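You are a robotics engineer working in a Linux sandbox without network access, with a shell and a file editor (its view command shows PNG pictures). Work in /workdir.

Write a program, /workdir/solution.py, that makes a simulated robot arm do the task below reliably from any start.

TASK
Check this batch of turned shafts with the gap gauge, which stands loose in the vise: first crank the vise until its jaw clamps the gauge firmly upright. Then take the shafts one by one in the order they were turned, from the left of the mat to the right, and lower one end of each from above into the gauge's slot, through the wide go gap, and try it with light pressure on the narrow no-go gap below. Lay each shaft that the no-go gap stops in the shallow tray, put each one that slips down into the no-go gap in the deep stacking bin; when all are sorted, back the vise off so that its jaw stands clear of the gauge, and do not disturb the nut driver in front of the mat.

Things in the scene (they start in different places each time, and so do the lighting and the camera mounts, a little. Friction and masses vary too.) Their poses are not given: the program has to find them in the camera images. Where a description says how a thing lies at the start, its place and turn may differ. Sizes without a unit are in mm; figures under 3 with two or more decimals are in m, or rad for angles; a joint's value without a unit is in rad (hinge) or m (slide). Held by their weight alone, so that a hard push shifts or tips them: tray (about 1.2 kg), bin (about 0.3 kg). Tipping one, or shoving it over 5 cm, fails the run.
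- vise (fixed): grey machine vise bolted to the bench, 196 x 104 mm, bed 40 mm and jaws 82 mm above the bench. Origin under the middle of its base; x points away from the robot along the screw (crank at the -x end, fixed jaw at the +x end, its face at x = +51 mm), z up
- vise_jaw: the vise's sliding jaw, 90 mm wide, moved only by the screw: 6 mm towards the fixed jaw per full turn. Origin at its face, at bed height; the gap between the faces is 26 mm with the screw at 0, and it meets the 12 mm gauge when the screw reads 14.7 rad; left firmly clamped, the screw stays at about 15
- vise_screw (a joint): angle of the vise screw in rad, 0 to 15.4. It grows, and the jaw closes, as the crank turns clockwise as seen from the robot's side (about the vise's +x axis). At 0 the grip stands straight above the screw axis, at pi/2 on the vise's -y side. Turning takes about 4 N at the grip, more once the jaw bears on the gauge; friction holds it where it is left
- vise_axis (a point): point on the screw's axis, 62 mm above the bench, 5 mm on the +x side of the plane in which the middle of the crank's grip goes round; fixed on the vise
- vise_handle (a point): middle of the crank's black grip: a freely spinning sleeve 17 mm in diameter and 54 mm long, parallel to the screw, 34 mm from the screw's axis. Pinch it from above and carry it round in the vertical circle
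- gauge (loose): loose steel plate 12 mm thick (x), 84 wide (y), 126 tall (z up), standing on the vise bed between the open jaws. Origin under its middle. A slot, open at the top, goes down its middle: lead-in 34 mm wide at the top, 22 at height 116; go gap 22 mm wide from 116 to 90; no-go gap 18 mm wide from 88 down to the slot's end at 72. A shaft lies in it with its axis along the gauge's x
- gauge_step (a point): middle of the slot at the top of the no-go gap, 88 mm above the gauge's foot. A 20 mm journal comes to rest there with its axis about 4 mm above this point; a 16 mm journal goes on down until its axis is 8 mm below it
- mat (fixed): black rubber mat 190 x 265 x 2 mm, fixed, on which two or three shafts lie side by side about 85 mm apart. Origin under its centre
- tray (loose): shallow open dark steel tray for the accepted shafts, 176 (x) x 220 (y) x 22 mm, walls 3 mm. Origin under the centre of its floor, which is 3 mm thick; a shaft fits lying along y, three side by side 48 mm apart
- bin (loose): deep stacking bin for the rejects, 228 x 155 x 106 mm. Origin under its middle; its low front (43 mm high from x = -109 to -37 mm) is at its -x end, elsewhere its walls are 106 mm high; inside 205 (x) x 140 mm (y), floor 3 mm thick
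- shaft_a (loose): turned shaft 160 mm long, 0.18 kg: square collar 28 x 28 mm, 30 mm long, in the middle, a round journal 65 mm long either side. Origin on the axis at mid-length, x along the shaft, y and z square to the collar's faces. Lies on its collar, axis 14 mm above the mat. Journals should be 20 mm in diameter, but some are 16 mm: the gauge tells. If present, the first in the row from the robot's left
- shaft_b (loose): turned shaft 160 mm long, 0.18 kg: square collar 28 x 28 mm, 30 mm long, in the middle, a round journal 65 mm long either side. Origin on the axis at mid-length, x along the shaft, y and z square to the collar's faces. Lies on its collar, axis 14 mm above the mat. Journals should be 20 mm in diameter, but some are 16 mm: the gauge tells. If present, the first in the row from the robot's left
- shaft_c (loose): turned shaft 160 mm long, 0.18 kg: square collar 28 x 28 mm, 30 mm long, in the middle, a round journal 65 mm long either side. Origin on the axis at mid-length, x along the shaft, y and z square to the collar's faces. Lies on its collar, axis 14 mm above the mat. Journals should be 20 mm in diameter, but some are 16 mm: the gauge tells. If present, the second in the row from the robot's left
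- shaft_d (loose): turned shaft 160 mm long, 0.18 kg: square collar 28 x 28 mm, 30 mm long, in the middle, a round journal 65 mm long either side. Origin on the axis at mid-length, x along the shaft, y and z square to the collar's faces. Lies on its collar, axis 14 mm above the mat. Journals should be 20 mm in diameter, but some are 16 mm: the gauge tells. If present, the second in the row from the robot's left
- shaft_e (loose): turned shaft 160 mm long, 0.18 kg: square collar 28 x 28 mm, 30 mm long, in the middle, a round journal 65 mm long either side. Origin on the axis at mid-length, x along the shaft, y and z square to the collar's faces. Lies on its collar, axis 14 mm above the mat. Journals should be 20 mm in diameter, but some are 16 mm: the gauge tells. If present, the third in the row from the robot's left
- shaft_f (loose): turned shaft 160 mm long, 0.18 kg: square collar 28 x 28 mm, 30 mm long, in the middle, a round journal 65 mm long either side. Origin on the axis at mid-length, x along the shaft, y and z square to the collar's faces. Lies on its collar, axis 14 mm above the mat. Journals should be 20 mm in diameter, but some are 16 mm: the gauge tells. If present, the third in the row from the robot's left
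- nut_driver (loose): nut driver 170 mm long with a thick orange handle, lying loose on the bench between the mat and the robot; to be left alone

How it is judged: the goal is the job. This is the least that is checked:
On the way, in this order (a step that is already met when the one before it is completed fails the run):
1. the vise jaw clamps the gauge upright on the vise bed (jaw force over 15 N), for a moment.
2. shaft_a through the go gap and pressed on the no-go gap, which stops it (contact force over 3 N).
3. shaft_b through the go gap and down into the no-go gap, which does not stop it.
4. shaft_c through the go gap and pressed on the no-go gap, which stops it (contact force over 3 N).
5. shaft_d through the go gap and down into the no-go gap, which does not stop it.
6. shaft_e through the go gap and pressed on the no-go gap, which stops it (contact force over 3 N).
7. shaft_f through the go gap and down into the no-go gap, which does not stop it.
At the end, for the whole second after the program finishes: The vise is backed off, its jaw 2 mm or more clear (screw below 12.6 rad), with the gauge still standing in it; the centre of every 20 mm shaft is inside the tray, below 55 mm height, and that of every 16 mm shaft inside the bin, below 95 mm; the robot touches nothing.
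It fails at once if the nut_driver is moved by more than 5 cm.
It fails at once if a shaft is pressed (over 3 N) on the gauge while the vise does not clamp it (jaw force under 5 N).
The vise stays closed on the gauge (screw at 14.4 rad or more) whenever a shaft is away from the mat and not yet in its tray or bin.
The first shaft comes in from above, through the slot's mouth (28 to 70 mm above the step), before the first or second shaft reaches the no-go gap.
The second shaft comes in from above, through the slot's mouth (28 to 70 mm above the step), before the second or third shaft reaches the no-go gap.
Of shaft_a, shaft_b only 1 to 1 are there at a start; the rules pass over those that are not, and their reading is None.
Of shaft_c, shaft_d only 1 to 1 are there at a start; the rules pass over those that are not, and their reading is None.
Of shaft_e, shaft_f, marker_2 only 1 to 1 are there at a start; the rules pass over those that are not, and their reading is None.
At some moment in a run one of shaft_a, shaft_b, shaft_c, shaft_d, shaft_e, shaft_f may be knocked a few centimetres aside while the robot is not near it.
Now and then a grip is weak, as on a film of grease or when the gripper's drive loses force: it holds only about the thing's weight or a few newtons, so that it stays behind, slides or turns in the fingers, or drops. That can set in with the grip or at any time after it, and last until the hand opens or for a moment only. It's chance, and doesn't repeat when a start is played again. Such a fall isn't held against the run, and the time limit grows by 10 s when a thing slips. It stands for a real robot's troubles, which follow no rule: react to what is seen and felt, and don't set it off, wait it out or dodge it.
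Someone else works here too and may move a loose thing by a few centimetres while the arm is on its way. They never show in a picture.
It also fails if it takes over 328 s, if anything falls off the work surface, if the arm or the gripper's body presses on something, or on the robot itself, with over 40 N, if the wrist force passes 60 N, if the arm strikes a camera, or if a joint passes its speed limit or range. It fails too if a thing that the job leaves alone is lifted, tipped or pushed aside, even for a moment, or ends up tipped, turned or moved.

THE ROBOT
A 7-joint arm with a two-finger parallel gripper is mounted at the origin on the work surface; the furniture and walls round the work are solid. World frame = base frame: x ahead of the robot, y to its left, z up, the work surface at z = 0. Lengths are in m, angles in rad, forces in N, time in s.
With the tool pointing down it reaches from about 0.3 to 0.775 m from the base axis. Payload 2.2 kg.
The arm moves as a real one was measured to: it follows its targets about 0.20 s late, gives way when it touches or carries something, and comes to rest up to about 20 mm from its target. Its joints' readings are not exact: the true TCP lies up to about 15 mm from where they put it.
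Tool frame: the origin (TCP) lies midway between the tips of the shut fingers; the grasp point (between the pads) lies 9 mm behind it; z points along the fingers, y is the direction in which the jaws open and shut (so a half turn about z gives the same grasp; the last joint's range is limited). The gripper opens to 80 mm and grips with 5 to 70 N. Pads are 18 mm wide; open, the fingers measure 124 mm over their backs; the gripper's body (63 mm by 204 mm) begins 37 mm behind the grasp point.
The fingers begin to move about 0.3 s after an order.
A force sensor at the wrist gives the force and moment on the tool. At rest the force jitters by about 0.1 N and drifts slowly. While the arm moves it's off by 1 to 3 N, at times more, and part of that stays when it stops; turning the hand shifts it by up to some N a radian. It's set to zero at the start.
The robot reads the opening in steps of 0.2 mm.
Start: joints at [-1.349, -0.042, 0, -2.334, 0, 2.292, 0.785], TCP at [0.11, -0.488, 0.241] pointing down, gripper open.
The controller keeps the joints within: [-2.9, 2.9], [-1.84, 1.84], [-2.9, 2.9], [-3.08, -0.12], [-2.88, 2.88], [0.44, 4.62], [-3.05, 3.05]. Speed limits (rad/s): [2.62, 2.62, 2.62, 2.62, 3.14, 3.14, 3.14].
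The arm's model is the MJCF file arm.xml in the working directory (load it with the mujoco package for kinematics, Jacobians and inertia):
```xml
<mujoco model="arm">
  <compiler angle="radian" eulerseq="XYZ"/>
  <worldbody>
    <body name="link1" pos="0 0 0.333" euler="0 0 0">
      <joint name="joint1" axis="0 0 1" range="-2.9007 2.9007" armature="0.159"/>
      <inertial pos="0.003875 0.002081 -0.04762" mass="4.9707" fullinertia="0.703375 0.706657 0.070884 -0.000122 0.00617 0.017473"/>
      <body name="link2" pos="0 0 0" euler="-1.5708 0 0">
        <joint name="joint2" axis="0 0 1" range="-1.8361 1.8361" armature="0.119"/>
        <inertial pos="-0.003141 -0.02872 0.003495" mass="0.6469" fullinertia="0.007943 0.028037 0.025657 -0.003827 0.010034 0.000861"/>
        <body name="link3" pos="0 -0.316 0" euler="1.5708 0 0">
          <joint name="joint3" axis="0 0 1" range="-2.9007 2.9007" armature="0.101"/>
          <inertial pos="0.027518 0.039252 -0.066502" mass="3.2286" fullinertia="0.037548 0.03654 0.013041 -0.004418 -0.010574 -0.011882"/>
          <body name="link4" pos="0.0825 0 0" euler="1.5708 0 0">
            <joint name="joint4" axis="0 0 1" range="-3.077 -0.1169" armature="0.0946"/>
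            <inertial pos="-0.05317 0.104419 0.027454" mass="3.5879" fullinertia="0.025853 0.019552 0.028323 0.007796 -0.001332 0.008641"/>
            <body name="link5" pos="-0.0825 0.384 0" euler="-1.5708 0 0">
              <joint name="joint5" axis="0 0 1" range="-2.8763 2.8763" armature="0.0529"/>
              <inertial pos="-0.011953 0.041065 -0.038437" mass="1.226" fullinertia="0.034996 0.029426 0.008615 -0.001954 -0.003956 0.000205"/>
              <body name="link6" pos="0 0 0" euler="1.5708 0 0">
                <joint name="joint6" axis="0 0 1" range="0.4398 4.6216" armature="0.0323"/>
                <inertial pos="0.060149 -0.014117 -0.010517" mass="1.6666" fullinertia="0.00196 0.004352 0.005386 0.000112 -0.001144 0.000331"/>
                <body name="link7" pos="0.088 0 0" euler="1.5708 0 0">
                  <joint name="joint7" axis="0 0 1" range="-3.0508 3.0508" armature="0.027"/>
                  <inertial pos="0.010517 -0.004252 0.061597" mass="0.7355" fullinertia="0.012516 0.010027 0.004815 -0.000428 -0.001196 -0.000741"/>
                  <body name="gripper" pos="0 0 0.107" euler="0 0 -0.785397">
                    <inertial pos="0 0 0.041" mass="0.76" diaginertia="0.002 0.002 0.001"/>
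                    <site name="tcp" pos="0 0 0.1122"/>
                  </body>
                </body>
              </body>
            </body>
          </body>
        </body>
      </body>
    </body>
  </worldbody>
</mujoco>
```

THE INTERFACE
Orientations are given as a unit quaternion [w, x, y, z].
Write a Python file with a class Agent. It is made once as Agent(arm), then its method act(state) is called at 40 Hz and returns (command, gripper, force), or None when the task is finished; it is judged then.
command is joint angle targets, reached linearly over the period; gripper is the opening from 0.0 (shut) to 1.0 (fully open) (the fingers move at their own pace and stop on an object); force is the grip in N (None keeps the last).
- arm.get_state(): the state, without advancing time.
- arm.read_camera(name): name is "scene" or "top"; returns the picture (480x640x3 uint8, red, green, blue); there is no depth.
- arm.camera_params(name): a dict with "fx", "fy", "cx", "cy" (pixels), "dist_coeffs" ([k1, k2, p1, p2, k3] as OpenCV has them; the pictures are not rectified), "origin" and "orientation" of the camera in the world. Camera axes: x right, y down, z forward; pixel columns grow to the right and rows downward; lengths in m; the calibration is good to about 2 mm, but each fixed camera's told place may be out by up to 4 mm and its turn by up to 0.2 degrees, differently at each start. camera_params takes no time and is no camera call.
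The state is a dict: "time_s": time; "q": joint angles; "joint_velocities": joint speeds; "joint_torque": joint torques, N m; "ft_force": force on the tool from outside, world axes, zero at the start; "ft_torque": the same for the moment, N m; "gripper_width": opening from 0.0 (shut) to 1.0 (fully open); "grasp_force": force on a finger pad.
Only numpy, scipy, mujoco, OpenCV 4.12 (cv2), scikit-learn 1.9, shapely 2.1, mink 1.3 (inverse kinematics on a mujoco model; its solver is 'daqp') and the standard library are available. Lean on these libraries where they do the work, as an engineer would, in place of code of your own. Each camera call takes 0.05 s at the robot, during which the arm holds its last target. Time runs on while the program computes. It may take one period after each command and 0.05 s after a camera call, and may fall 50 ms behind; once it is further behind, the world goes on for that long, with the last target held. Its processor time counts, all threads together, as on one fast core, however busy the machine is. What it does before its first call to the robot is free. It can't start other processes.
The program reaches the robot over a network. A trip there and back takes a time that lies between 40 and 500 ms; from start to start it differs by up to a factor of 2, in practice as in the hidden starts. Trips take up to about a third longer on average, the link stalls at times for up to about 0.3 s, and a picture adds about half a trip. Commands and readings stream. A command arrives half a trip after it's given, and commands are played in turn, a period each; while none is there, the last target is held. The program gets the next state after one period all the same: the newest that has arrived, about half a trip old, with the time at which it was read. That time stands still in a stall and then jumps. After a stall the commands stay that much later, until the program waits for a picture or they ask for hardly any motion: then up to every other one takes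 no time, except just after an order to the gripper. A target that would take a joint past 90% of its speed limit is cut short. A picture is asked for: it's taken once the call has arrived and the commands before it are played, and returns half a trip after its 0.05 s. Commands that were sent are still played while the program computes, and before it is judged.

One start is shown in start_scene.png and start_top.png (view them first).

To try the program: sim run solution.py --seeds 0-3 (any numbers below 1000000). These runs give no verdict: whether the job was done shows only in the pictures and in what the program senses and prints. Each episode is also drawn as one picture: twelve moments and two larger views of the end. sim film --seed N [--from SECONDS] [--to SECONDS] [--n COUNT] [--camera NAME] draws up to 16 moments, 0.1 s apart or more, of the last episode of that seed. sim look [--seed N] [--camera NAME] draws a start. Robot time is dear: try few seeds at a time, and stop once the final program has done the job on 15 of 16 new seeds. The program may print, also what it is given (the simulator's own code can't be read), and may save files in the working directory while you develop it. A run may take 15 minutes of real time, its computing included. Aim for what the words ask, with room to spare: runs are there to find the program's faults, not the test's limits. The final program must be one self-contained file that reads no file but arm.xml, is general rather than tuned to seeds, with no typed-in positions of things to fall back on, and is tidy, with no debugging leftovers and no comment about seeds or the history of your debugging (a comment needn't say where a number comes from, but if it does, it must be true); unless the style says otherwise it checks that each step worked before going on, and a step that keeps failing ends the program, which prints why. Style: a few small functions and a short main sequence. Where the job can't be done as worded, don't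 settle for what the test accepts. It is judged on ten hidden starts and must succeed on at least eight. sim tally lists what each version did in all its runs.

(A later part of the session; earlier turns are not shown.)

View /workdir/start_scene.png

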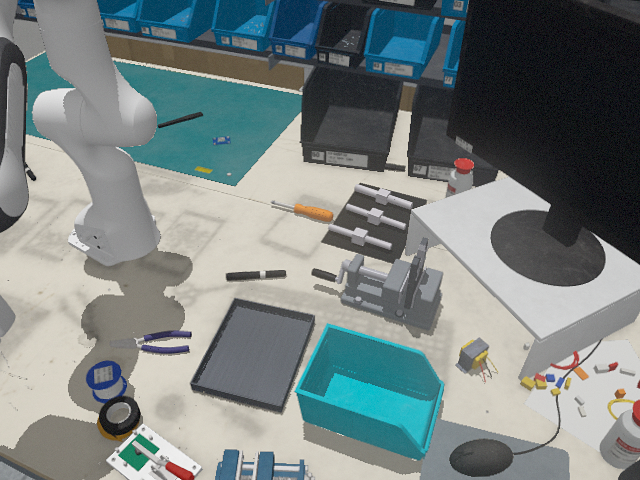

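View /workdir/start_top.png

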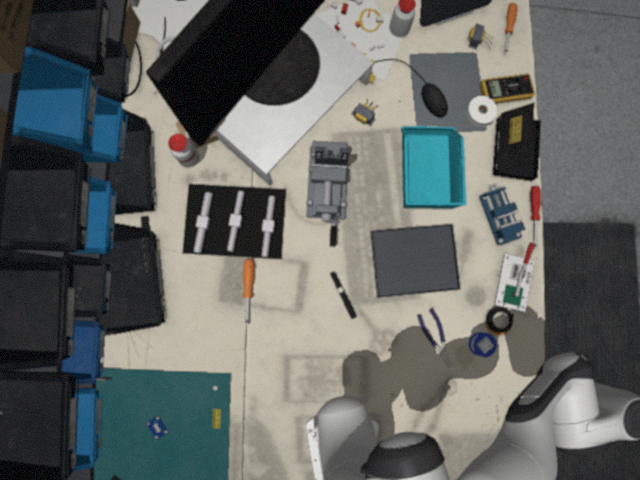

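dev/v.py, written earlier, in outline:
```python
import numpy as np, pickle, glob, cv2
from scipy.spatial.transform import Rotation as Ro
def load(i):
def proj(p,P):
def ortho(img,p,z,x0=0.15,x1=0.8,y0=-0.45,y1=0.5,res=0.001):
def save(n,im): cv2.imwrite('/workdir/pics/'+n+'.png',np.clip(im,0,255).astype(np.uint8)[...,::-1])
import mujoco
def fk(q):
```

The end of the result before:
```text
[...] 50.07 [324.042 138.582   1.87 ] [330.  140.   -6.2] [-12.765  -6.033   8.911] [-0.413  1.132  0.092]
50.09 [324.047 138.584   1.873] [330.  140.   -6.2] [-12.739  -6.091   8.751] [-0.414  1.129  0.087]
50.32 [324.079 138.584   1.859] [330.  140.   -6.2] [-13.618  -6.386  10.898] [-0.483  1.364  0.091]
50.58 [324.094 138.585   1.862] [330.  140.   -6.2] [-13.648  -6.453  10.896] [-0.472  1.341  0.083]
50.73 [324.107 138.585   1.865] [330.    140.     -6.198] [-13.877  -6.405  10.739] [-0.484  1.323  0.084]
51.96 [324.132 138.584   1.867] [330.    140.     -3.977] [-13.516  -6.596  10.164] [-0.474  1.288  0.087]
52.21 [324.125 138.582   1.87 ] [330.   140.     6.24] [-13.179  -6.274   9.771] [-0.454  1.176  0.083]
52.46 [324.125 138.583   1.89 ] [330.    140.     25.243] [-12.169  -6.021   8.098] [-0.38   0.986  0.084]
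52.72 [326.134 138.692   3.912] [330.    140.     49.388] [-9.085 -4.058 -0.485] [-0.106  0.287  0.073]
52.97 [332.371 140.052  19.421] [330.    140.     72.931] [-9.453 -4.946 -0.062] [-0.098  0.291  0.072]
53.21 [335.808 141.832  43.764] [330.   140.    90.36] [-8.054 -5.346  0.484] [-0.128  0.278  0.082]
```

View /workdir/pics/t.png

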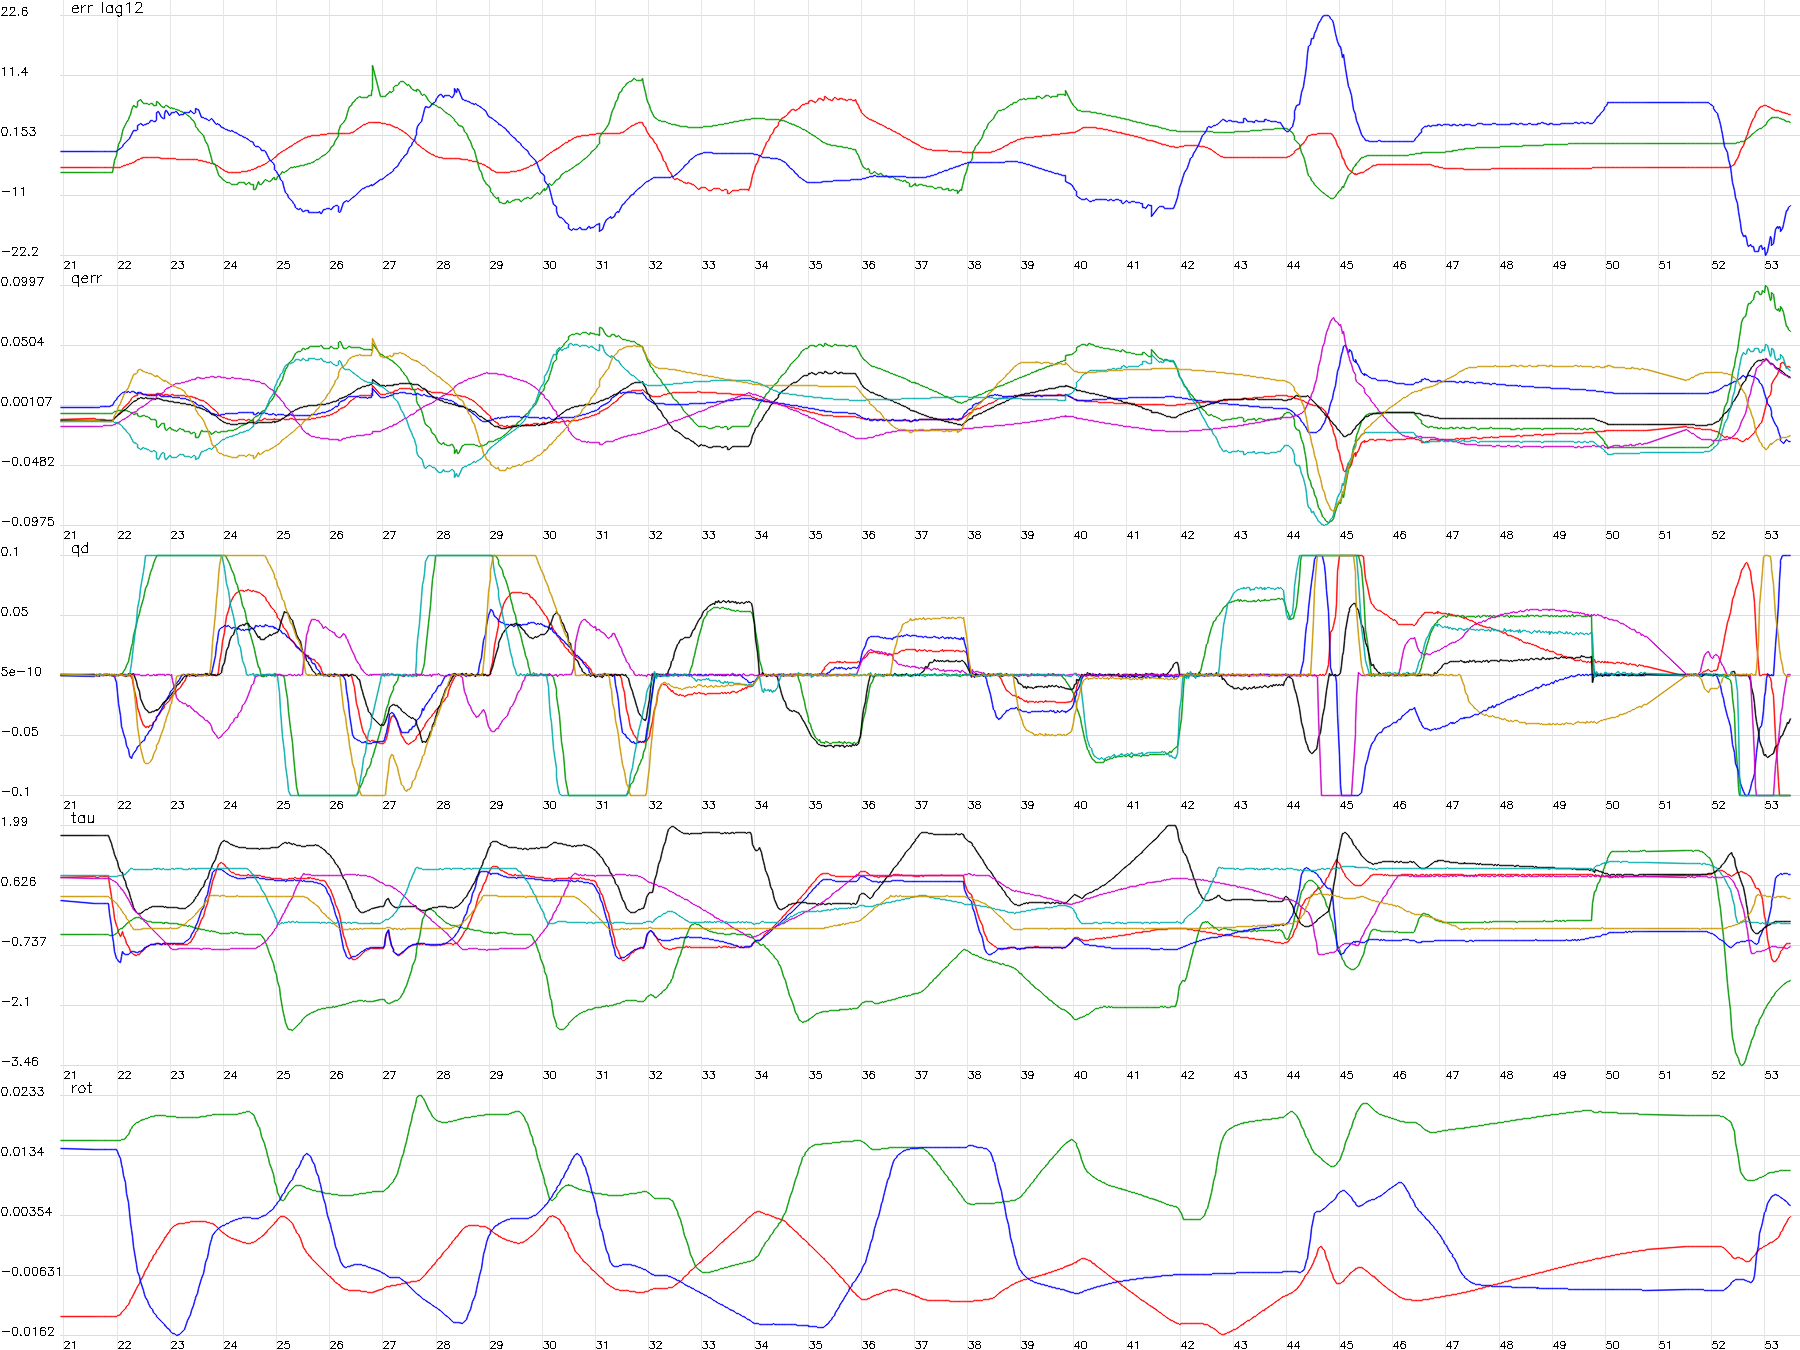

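```bash
cd /workdir/dev; cat > c1.py <<'E'
from v import *
import time
RES=.004
def top_map(img,p,z):
    xs=np.arange(.1,.9,RES); ys=np.arange(-.55,.6,RES)
    X,Y=np.meshgrid(xs,ys,indexing='ij')
    uv=proj(p,np.stack([X,Y,X*0+z],-1)).astype(np.float32)
    return cv2.remap(img,uv[...,0],uv[...,1],cv2.INTER_LINEAR),X,Y
def find(feat,X,Y,patches,half,yaws):
    n=int(half/RES); u,v=np.meshgrid(*[np.arange(-n,n+1)*RES]*2,indexing='ij')
    best=[]
    for a in yaws:
        x=u*np.cos(a)+v*np.sin(a); y=-u*np.sin(a)+v*np.cos(a)
        T=np.zeros_like(x,np.float32); m=np.zeros_like(x,bool)
        for (x0,x1,y0,y1,val) in patches:
            k=(x>x0)&(x<x1)&(y>y0)&(y<y1); T[k]=val; m|=k
        m=m.astype(np.float32)
        c=lambda I,K:cv2.filter2D(I,-1,K,borderType=cv2.BORDER_REPLICATE)
        s=-(c(feat**2,m)-2*c(feat,T*m)+(T*T).sum())/m.sum()
        r=np.hypot(X,Y); s[(r<.3)|(r>.76)]=-9
        i=np.unravel_index(s.argmax(),s.shape); best.append((s[i],X[i],Y[i],a))
    return max(best)
def rect(l,w,val,m=.014,out=1): return [(-l/2-m,l/2+m,-w/2-m,w/2+m,out),(-l/2,l/2,-w/2,w/2,val)]
if __name__=='__main__':
  out=[];ims=[]
  for i in range(8):
    d=load(i); img=d['top'][0].astype(np.float32); p=d['top_p']
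    t=time.process_time();res={}
    for name,z,(l,w) in (('mat',0,(.19,.265)),('tray',.015,(.176,.22)),('vise',.04,(.196,.104)),('bin',.08,(.228,.155))):
        im,X,Y=top_map(img,p,z); g=im.mean(2); ref=np.percentile(g,75); g=np.clip(g/ref,0,1)
        if name=='mat': g=cv2.morphologyEx(g,cv2.MORPH_OPEN,np.ones((9,9)))
        if name=='bin': g=np.clip((np.minimum(im[...,1],im[...,2])-im[...,0])/(im[...,1]+20)*2.5,0,1)
        P={'mat':rect(l,w,.15,out=.9),'tray':rect(l,w,.4,out=.9),'vise':rect(l,w,.6,out=.9)+[(.035,.065,-.04,.04,.2)],'bin':rect(l,w,1,out=0)}[name]
        r=find(g.astype(np.float32),X,Y,P,.2,np.arange(-.6,.61,.05)); res[name]=r[1:]
        c=np.array([[l,w],[l,-w],[-l,-w],[-l,w]])/2@np.array([[np.cos(r[3]),np.sin(r[3])],[-np.sin(r[3]),np.cos(r[3])]])+r[1:3]
        cv2.polylines(d['top'][1],[proj(p,np.c_[c,[z]*4]).round().astype(np.int32)],True,(255,0,0))
        print(i,name,np.round(r,3))
    print(time.process_time()-t); out.append(res); ims.append(d['top'][1][80:340,140:520])
  pickle.dump(out,open('../data/coarse.pkl','wb'))
  save('t',np.vstack([np.hstack(ims[:4]),np.hstack(ims[4:])]))
E
python c1.py
```

View /workdir/pics/t.png

```text
0 mat [-0.011  0.496  0.31  -0.2  ]
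0 tray [-0.009  0.408 -0.158 -0.05 ]
0 vise [-0.035  0.608  0.026 -0.1  ]
0 bin [-0.07   0.656 -0.254  0.   ]
0.6182525360000001
1 mat [-0.013  0.52   0.314 -0.1  ]
1 tray [-0.007  0.408 -0.186 -0.1  ]
1 vise [-0.026  0.588  0.054 -0.05 ]
1 bin [-0.053  0.648 -0.13  -0.05 ]
0.6493610790000002
2 mat [-0.014  0.524  0.318  0.15 ]
2 tray [-0.008  0.372 -0.226  0.   ]
2 vise [-0.026  0.612  0.026 -0.2  ]
2 bin [-0.052  0.64  -0.142 -0.05 ]
0.6321670459999997
3 mat [-0.012  0.472  0.31   0.25 ]
3 tray [-0.01   0.4   -0.146  0.1  ]
3 vise [-0.022  0.64   0.058 -0.15 ]
3 bin [-0.074  0.66  -0.222  0.1  ]
0.658471027
4 mat [-0.013  0.524  0.322  0.   ]
4 tray [-0.007  0.4   -0.238  0.05 ]
4 vise [-0.033  0.608 -0.026 -0.15 ]
4 bin [-0.054  0.652 -0.194 -0.05 ]
0.6492141199999999
5 mat [-0.02   0.528  0.334  0.05 ]
5 tray [-0.011  0.436 -0.238  0.1  ]
5 vise [-0.031  0.588  0.098  0.05 ]
5 bin [-0.051  0.656 -0.126  0.   ]
0.673476248
6 mat [-0.015  0.524  0.322  0.05 ]
6 tray [-0.009  0.408 -0.214 -0.05 ]
6 vise [-0.025  0.628 -0.002 -0.1  ]
6 bin [-0.064  0.656 -0.202  0.05 ]
0.6655909920000003
7 mat [-0.01   0.504  0.282 -0.05 ]
7 tray [-0.009  0.412 -0.234  0.   ]
7 vise [-0.03   0.64  -0.034  0.05 ]
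7 bin [-0.064  0.676 -0.206  0.1  ]
0.6920017729999994
```

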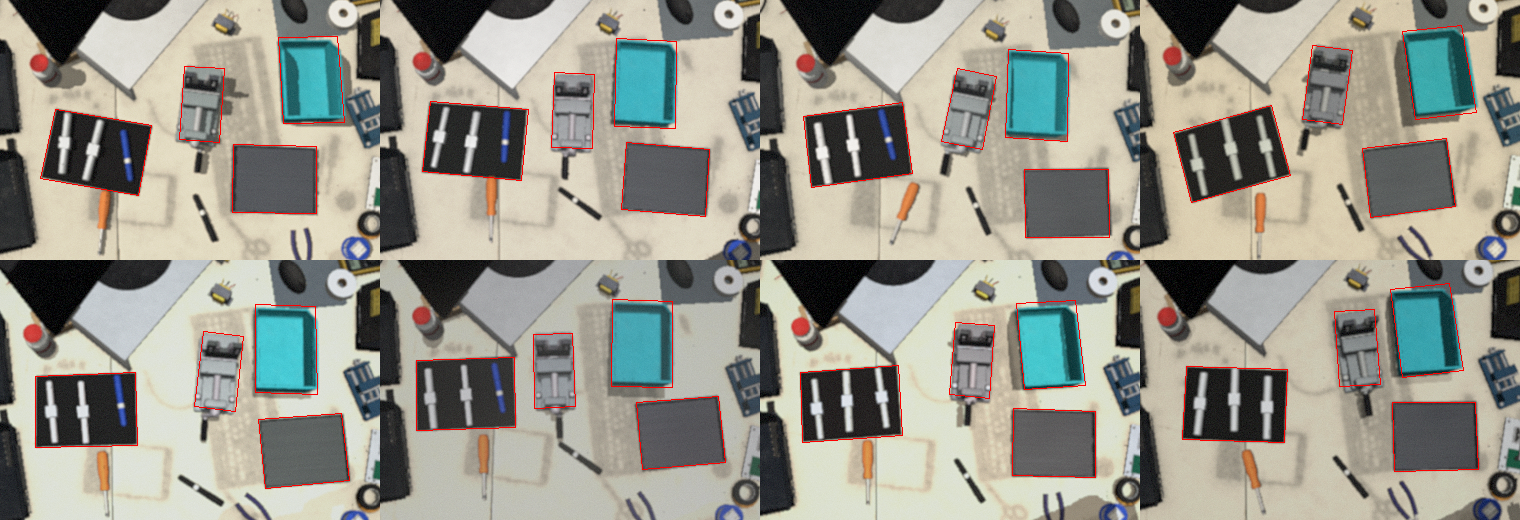

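```bash
cd /workdir/dev; cat > e1.py <<'E'
from v import *
from scipy.optimize import minimize
from scipy.ndimage import map_coordinates
import itertools
class View:
    def __init__(s,img,p):
        s.p=dict(p); s.img=img; f=cv2.GaussianBlur(np.sqrt(img.astype(np.float32))*16,(0,0),.6)
        gx=cv2.Sobel(f,-1,1,0)/8; gy=cv2.Sobel(f,-1,0,1)/8
        s.S=np.stack([(gx*gx).mean(2),(gx*gy).mean(2),(gy*gy).mean(2)],-1)
    def score(s,P,T):
        uv=proj(s.p,P); t=proj(s.p,P+1e-3*T)-uv; t/=np.linalg.norm(t,axis=-1,keepdims=True)+1e-9
        S=[map_coordinates(s.S[...,k],[uv[...,1],uv[...,0]],order=1) for k in range(3)]
        g=np.sqrt(np.maximum(S[0]*t[...,1]**2-2*S[1]*t[...,0]*t[...,1]+S[2]*t[...,0]**2,0))
        return (g/(g+15)).mean(-1)
def box_edges(b,n=None):
    P=[];T=[]
    b=np.reshape(b,(3,2))
    for k in range(3):
        i,j=(k+1)%3,(k+2)%3
        for u in b[i]:
            for v in b[j]:
                for w in np.linspace(.08,.92,10):
                    p=np.zeros(3);p[i]=u;p[j]=v;p[k]=b[k,0]+w*(b[k,1]-b[k,0]);P.append(p);T.append(np.eye(3)[k])
    return np.array(P),np.array(T)
def visible(P,eye,boxes):
    d=eye-P; ok=np.ones(len(P),bool)
    for b in boxes:
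        b=np.reshape(b,(3,2))+[.3,-.3]
        t=(b[None]-P[...,None])/d[...,None]
        ok&=~((t.min(2).max(1)<t.max(2).min(1))&(t.max(2).min(1)>0))
    return ok
def rz(a): return Ro.from_euler('z',a).as_matrix()
def boxes(d):
    bh,bw,fx,fw,bx0,bx1,bbw,bz,jl,bedx0=d[:10]
    return [(-98,98,-52,52,0,bh),(bedx0,fx,-bw,bw,bh,40),(51,fx,-fw,fw,40,82),(bx0,bx1,-bbw,bbw,40,bz),(30-jl,30,-45,45,40,82)]
def draw(view,P):
    uv=proj(view.p,P); u,v=uv.mean(0).astype(int)
    im=cv2.resize(view.img[v-55:v+55,u-70:u+70].astype(np.uint8),None,fx=6,fy=6,interpolation=cv2.INTER_CUBIC)
    for a in (uv-[u-70,v-55]+.5)*6-.5: cv2.circle(im,tuple(a.round().astype(int)),1,(255,0,0),-1)
    return im
if __name__=='__main__':
    C=pickle.load(open('../data/coarse.pkl','rb'))
    d0=np.array([14,36,93,45,-90,-72,26,78,38,-92.])
    out=[];al=[]
    for i in range(8):
        d=load(i); V=[View(np.mean(d[c],0),d[c+'_p']) for c in('top','scene')]
        x=np.array(C[i]['vise'])*[1e3,1e3,100]
        B=boxes(d0); E=[box_edges(b) for b in B]; P=np.vstack([e[0] for e in E]);T=np.vstack([e[1] for e in E])
        W=lambda x,P:(P@rz(x[2]/100).T+[x[0],x[1],0])/1e3
        eye=lambda v:(v.p['origin']*1e3-[x[0],x[1],0])@rz(x[2]/100)
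        k=visible(P,eye(V[0]),B+[(37,51,-42,42,40,166)])&(P[:,0]!=30)&(P[:,0]!=-8)
        f=lambda x:-V[0].score(W(x,P[k]),T[k]@rz(x[2]/100).T)
        x=min([x+np.array(e) for e in itertools.product(range(-6,7,2),range(-6,7,2),range(-8,9,2))],key=f)
        x=minimize(f,x,method='Powell').x; print(x,f(x))
        im0=draw(V[0],W(x,P[k]))
        k=visible(P,eye(V[1]),B+[(37,51,-42,42,40,166)])
        p0=dict(V[1].p)
        def f(e):
            V[1].p['cx']=p0['cx']+e[0];V[1].p['cy']=p0['cy']+e[1]
            return -V[1].score(W(x,P[k]),T[k]@rz(x[2]/100).T)
        e=min(itertools.product(range(-5,6),repeat=2),key=f); e=minimize(f,e,method='Powell').x; print(e,f(e))
        out.append(np.hstack([im0,draw(V[1],W(x,P[k]))]))
        row=[]
        for z in (14,40,62,82):
            X,Y=np.meshgrid(np.arange(120,-180,-1/3),np.arange(70,-70,-1/3),indexing='ij')
            uv=proj(V[0].p,W(x,np.stack([X,Y,X*0+z],-1))).astype(np.float32)
            row.append(cv2.remap(V[0].img.astype(np.float32),uv[...,0],uv[...,1],cv2.INTER_CUBIC))
        al.append(np.hstack(row))
    save('s',np.vstack([out[0],out[3],out[5]])); a=np.mean(al,0)
    for xx in range(120,-180,-20): cv2.line(a,(0,(120-xx)*3),(15,(120-xx)*3),(255,0,0)); cv2.putText(a,str(xx),(18,(120-xx)*3+4),0,.4,(255,0,0))
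    save('t',a)
E
python e1.py
```

View /workdir/pics/t.png

View /workdir/pics/s.png

```text
[602.13053987  33.88658675 -14.52723811] -0.34903649531360953
[-1.94770488 -1.13870777] -0.37263707308918315
[579.84897863  59.06971218  -5.47964359] -0.336615810559041
[0.06780812 1.19968728] -0.427231770494529
[605.34001262  31.93262607 -15.86043051] -0.3317716955319168
[-1.86396461 -2.49904203] -0.2638445846085958
[634.71932264  59.79112141 -17.54106596] -0.34490872919046056
[1.58061365 3.15497033] -0.3772496055771288
[599.89825246 -20.74112194 -13.13865366] -0.3327820451621475
[0.09873686 0.51089934] -0.34465961049775923
[584.40161057  97.21599014   6.02080078] -0.3420811653342917
[ 0.29906381 -0.58721558] -0.4122960831291436
[617.20816847  -4.90511706  -9.43645886] -0.37468997184887604
[1.74420647 0.60428327] -0.42569117779110677
[629.99166521 -38.34594495  13.09257214] -0.36455530996325114
[-1.35405253  0.29672371] -0.38847738243336155
```

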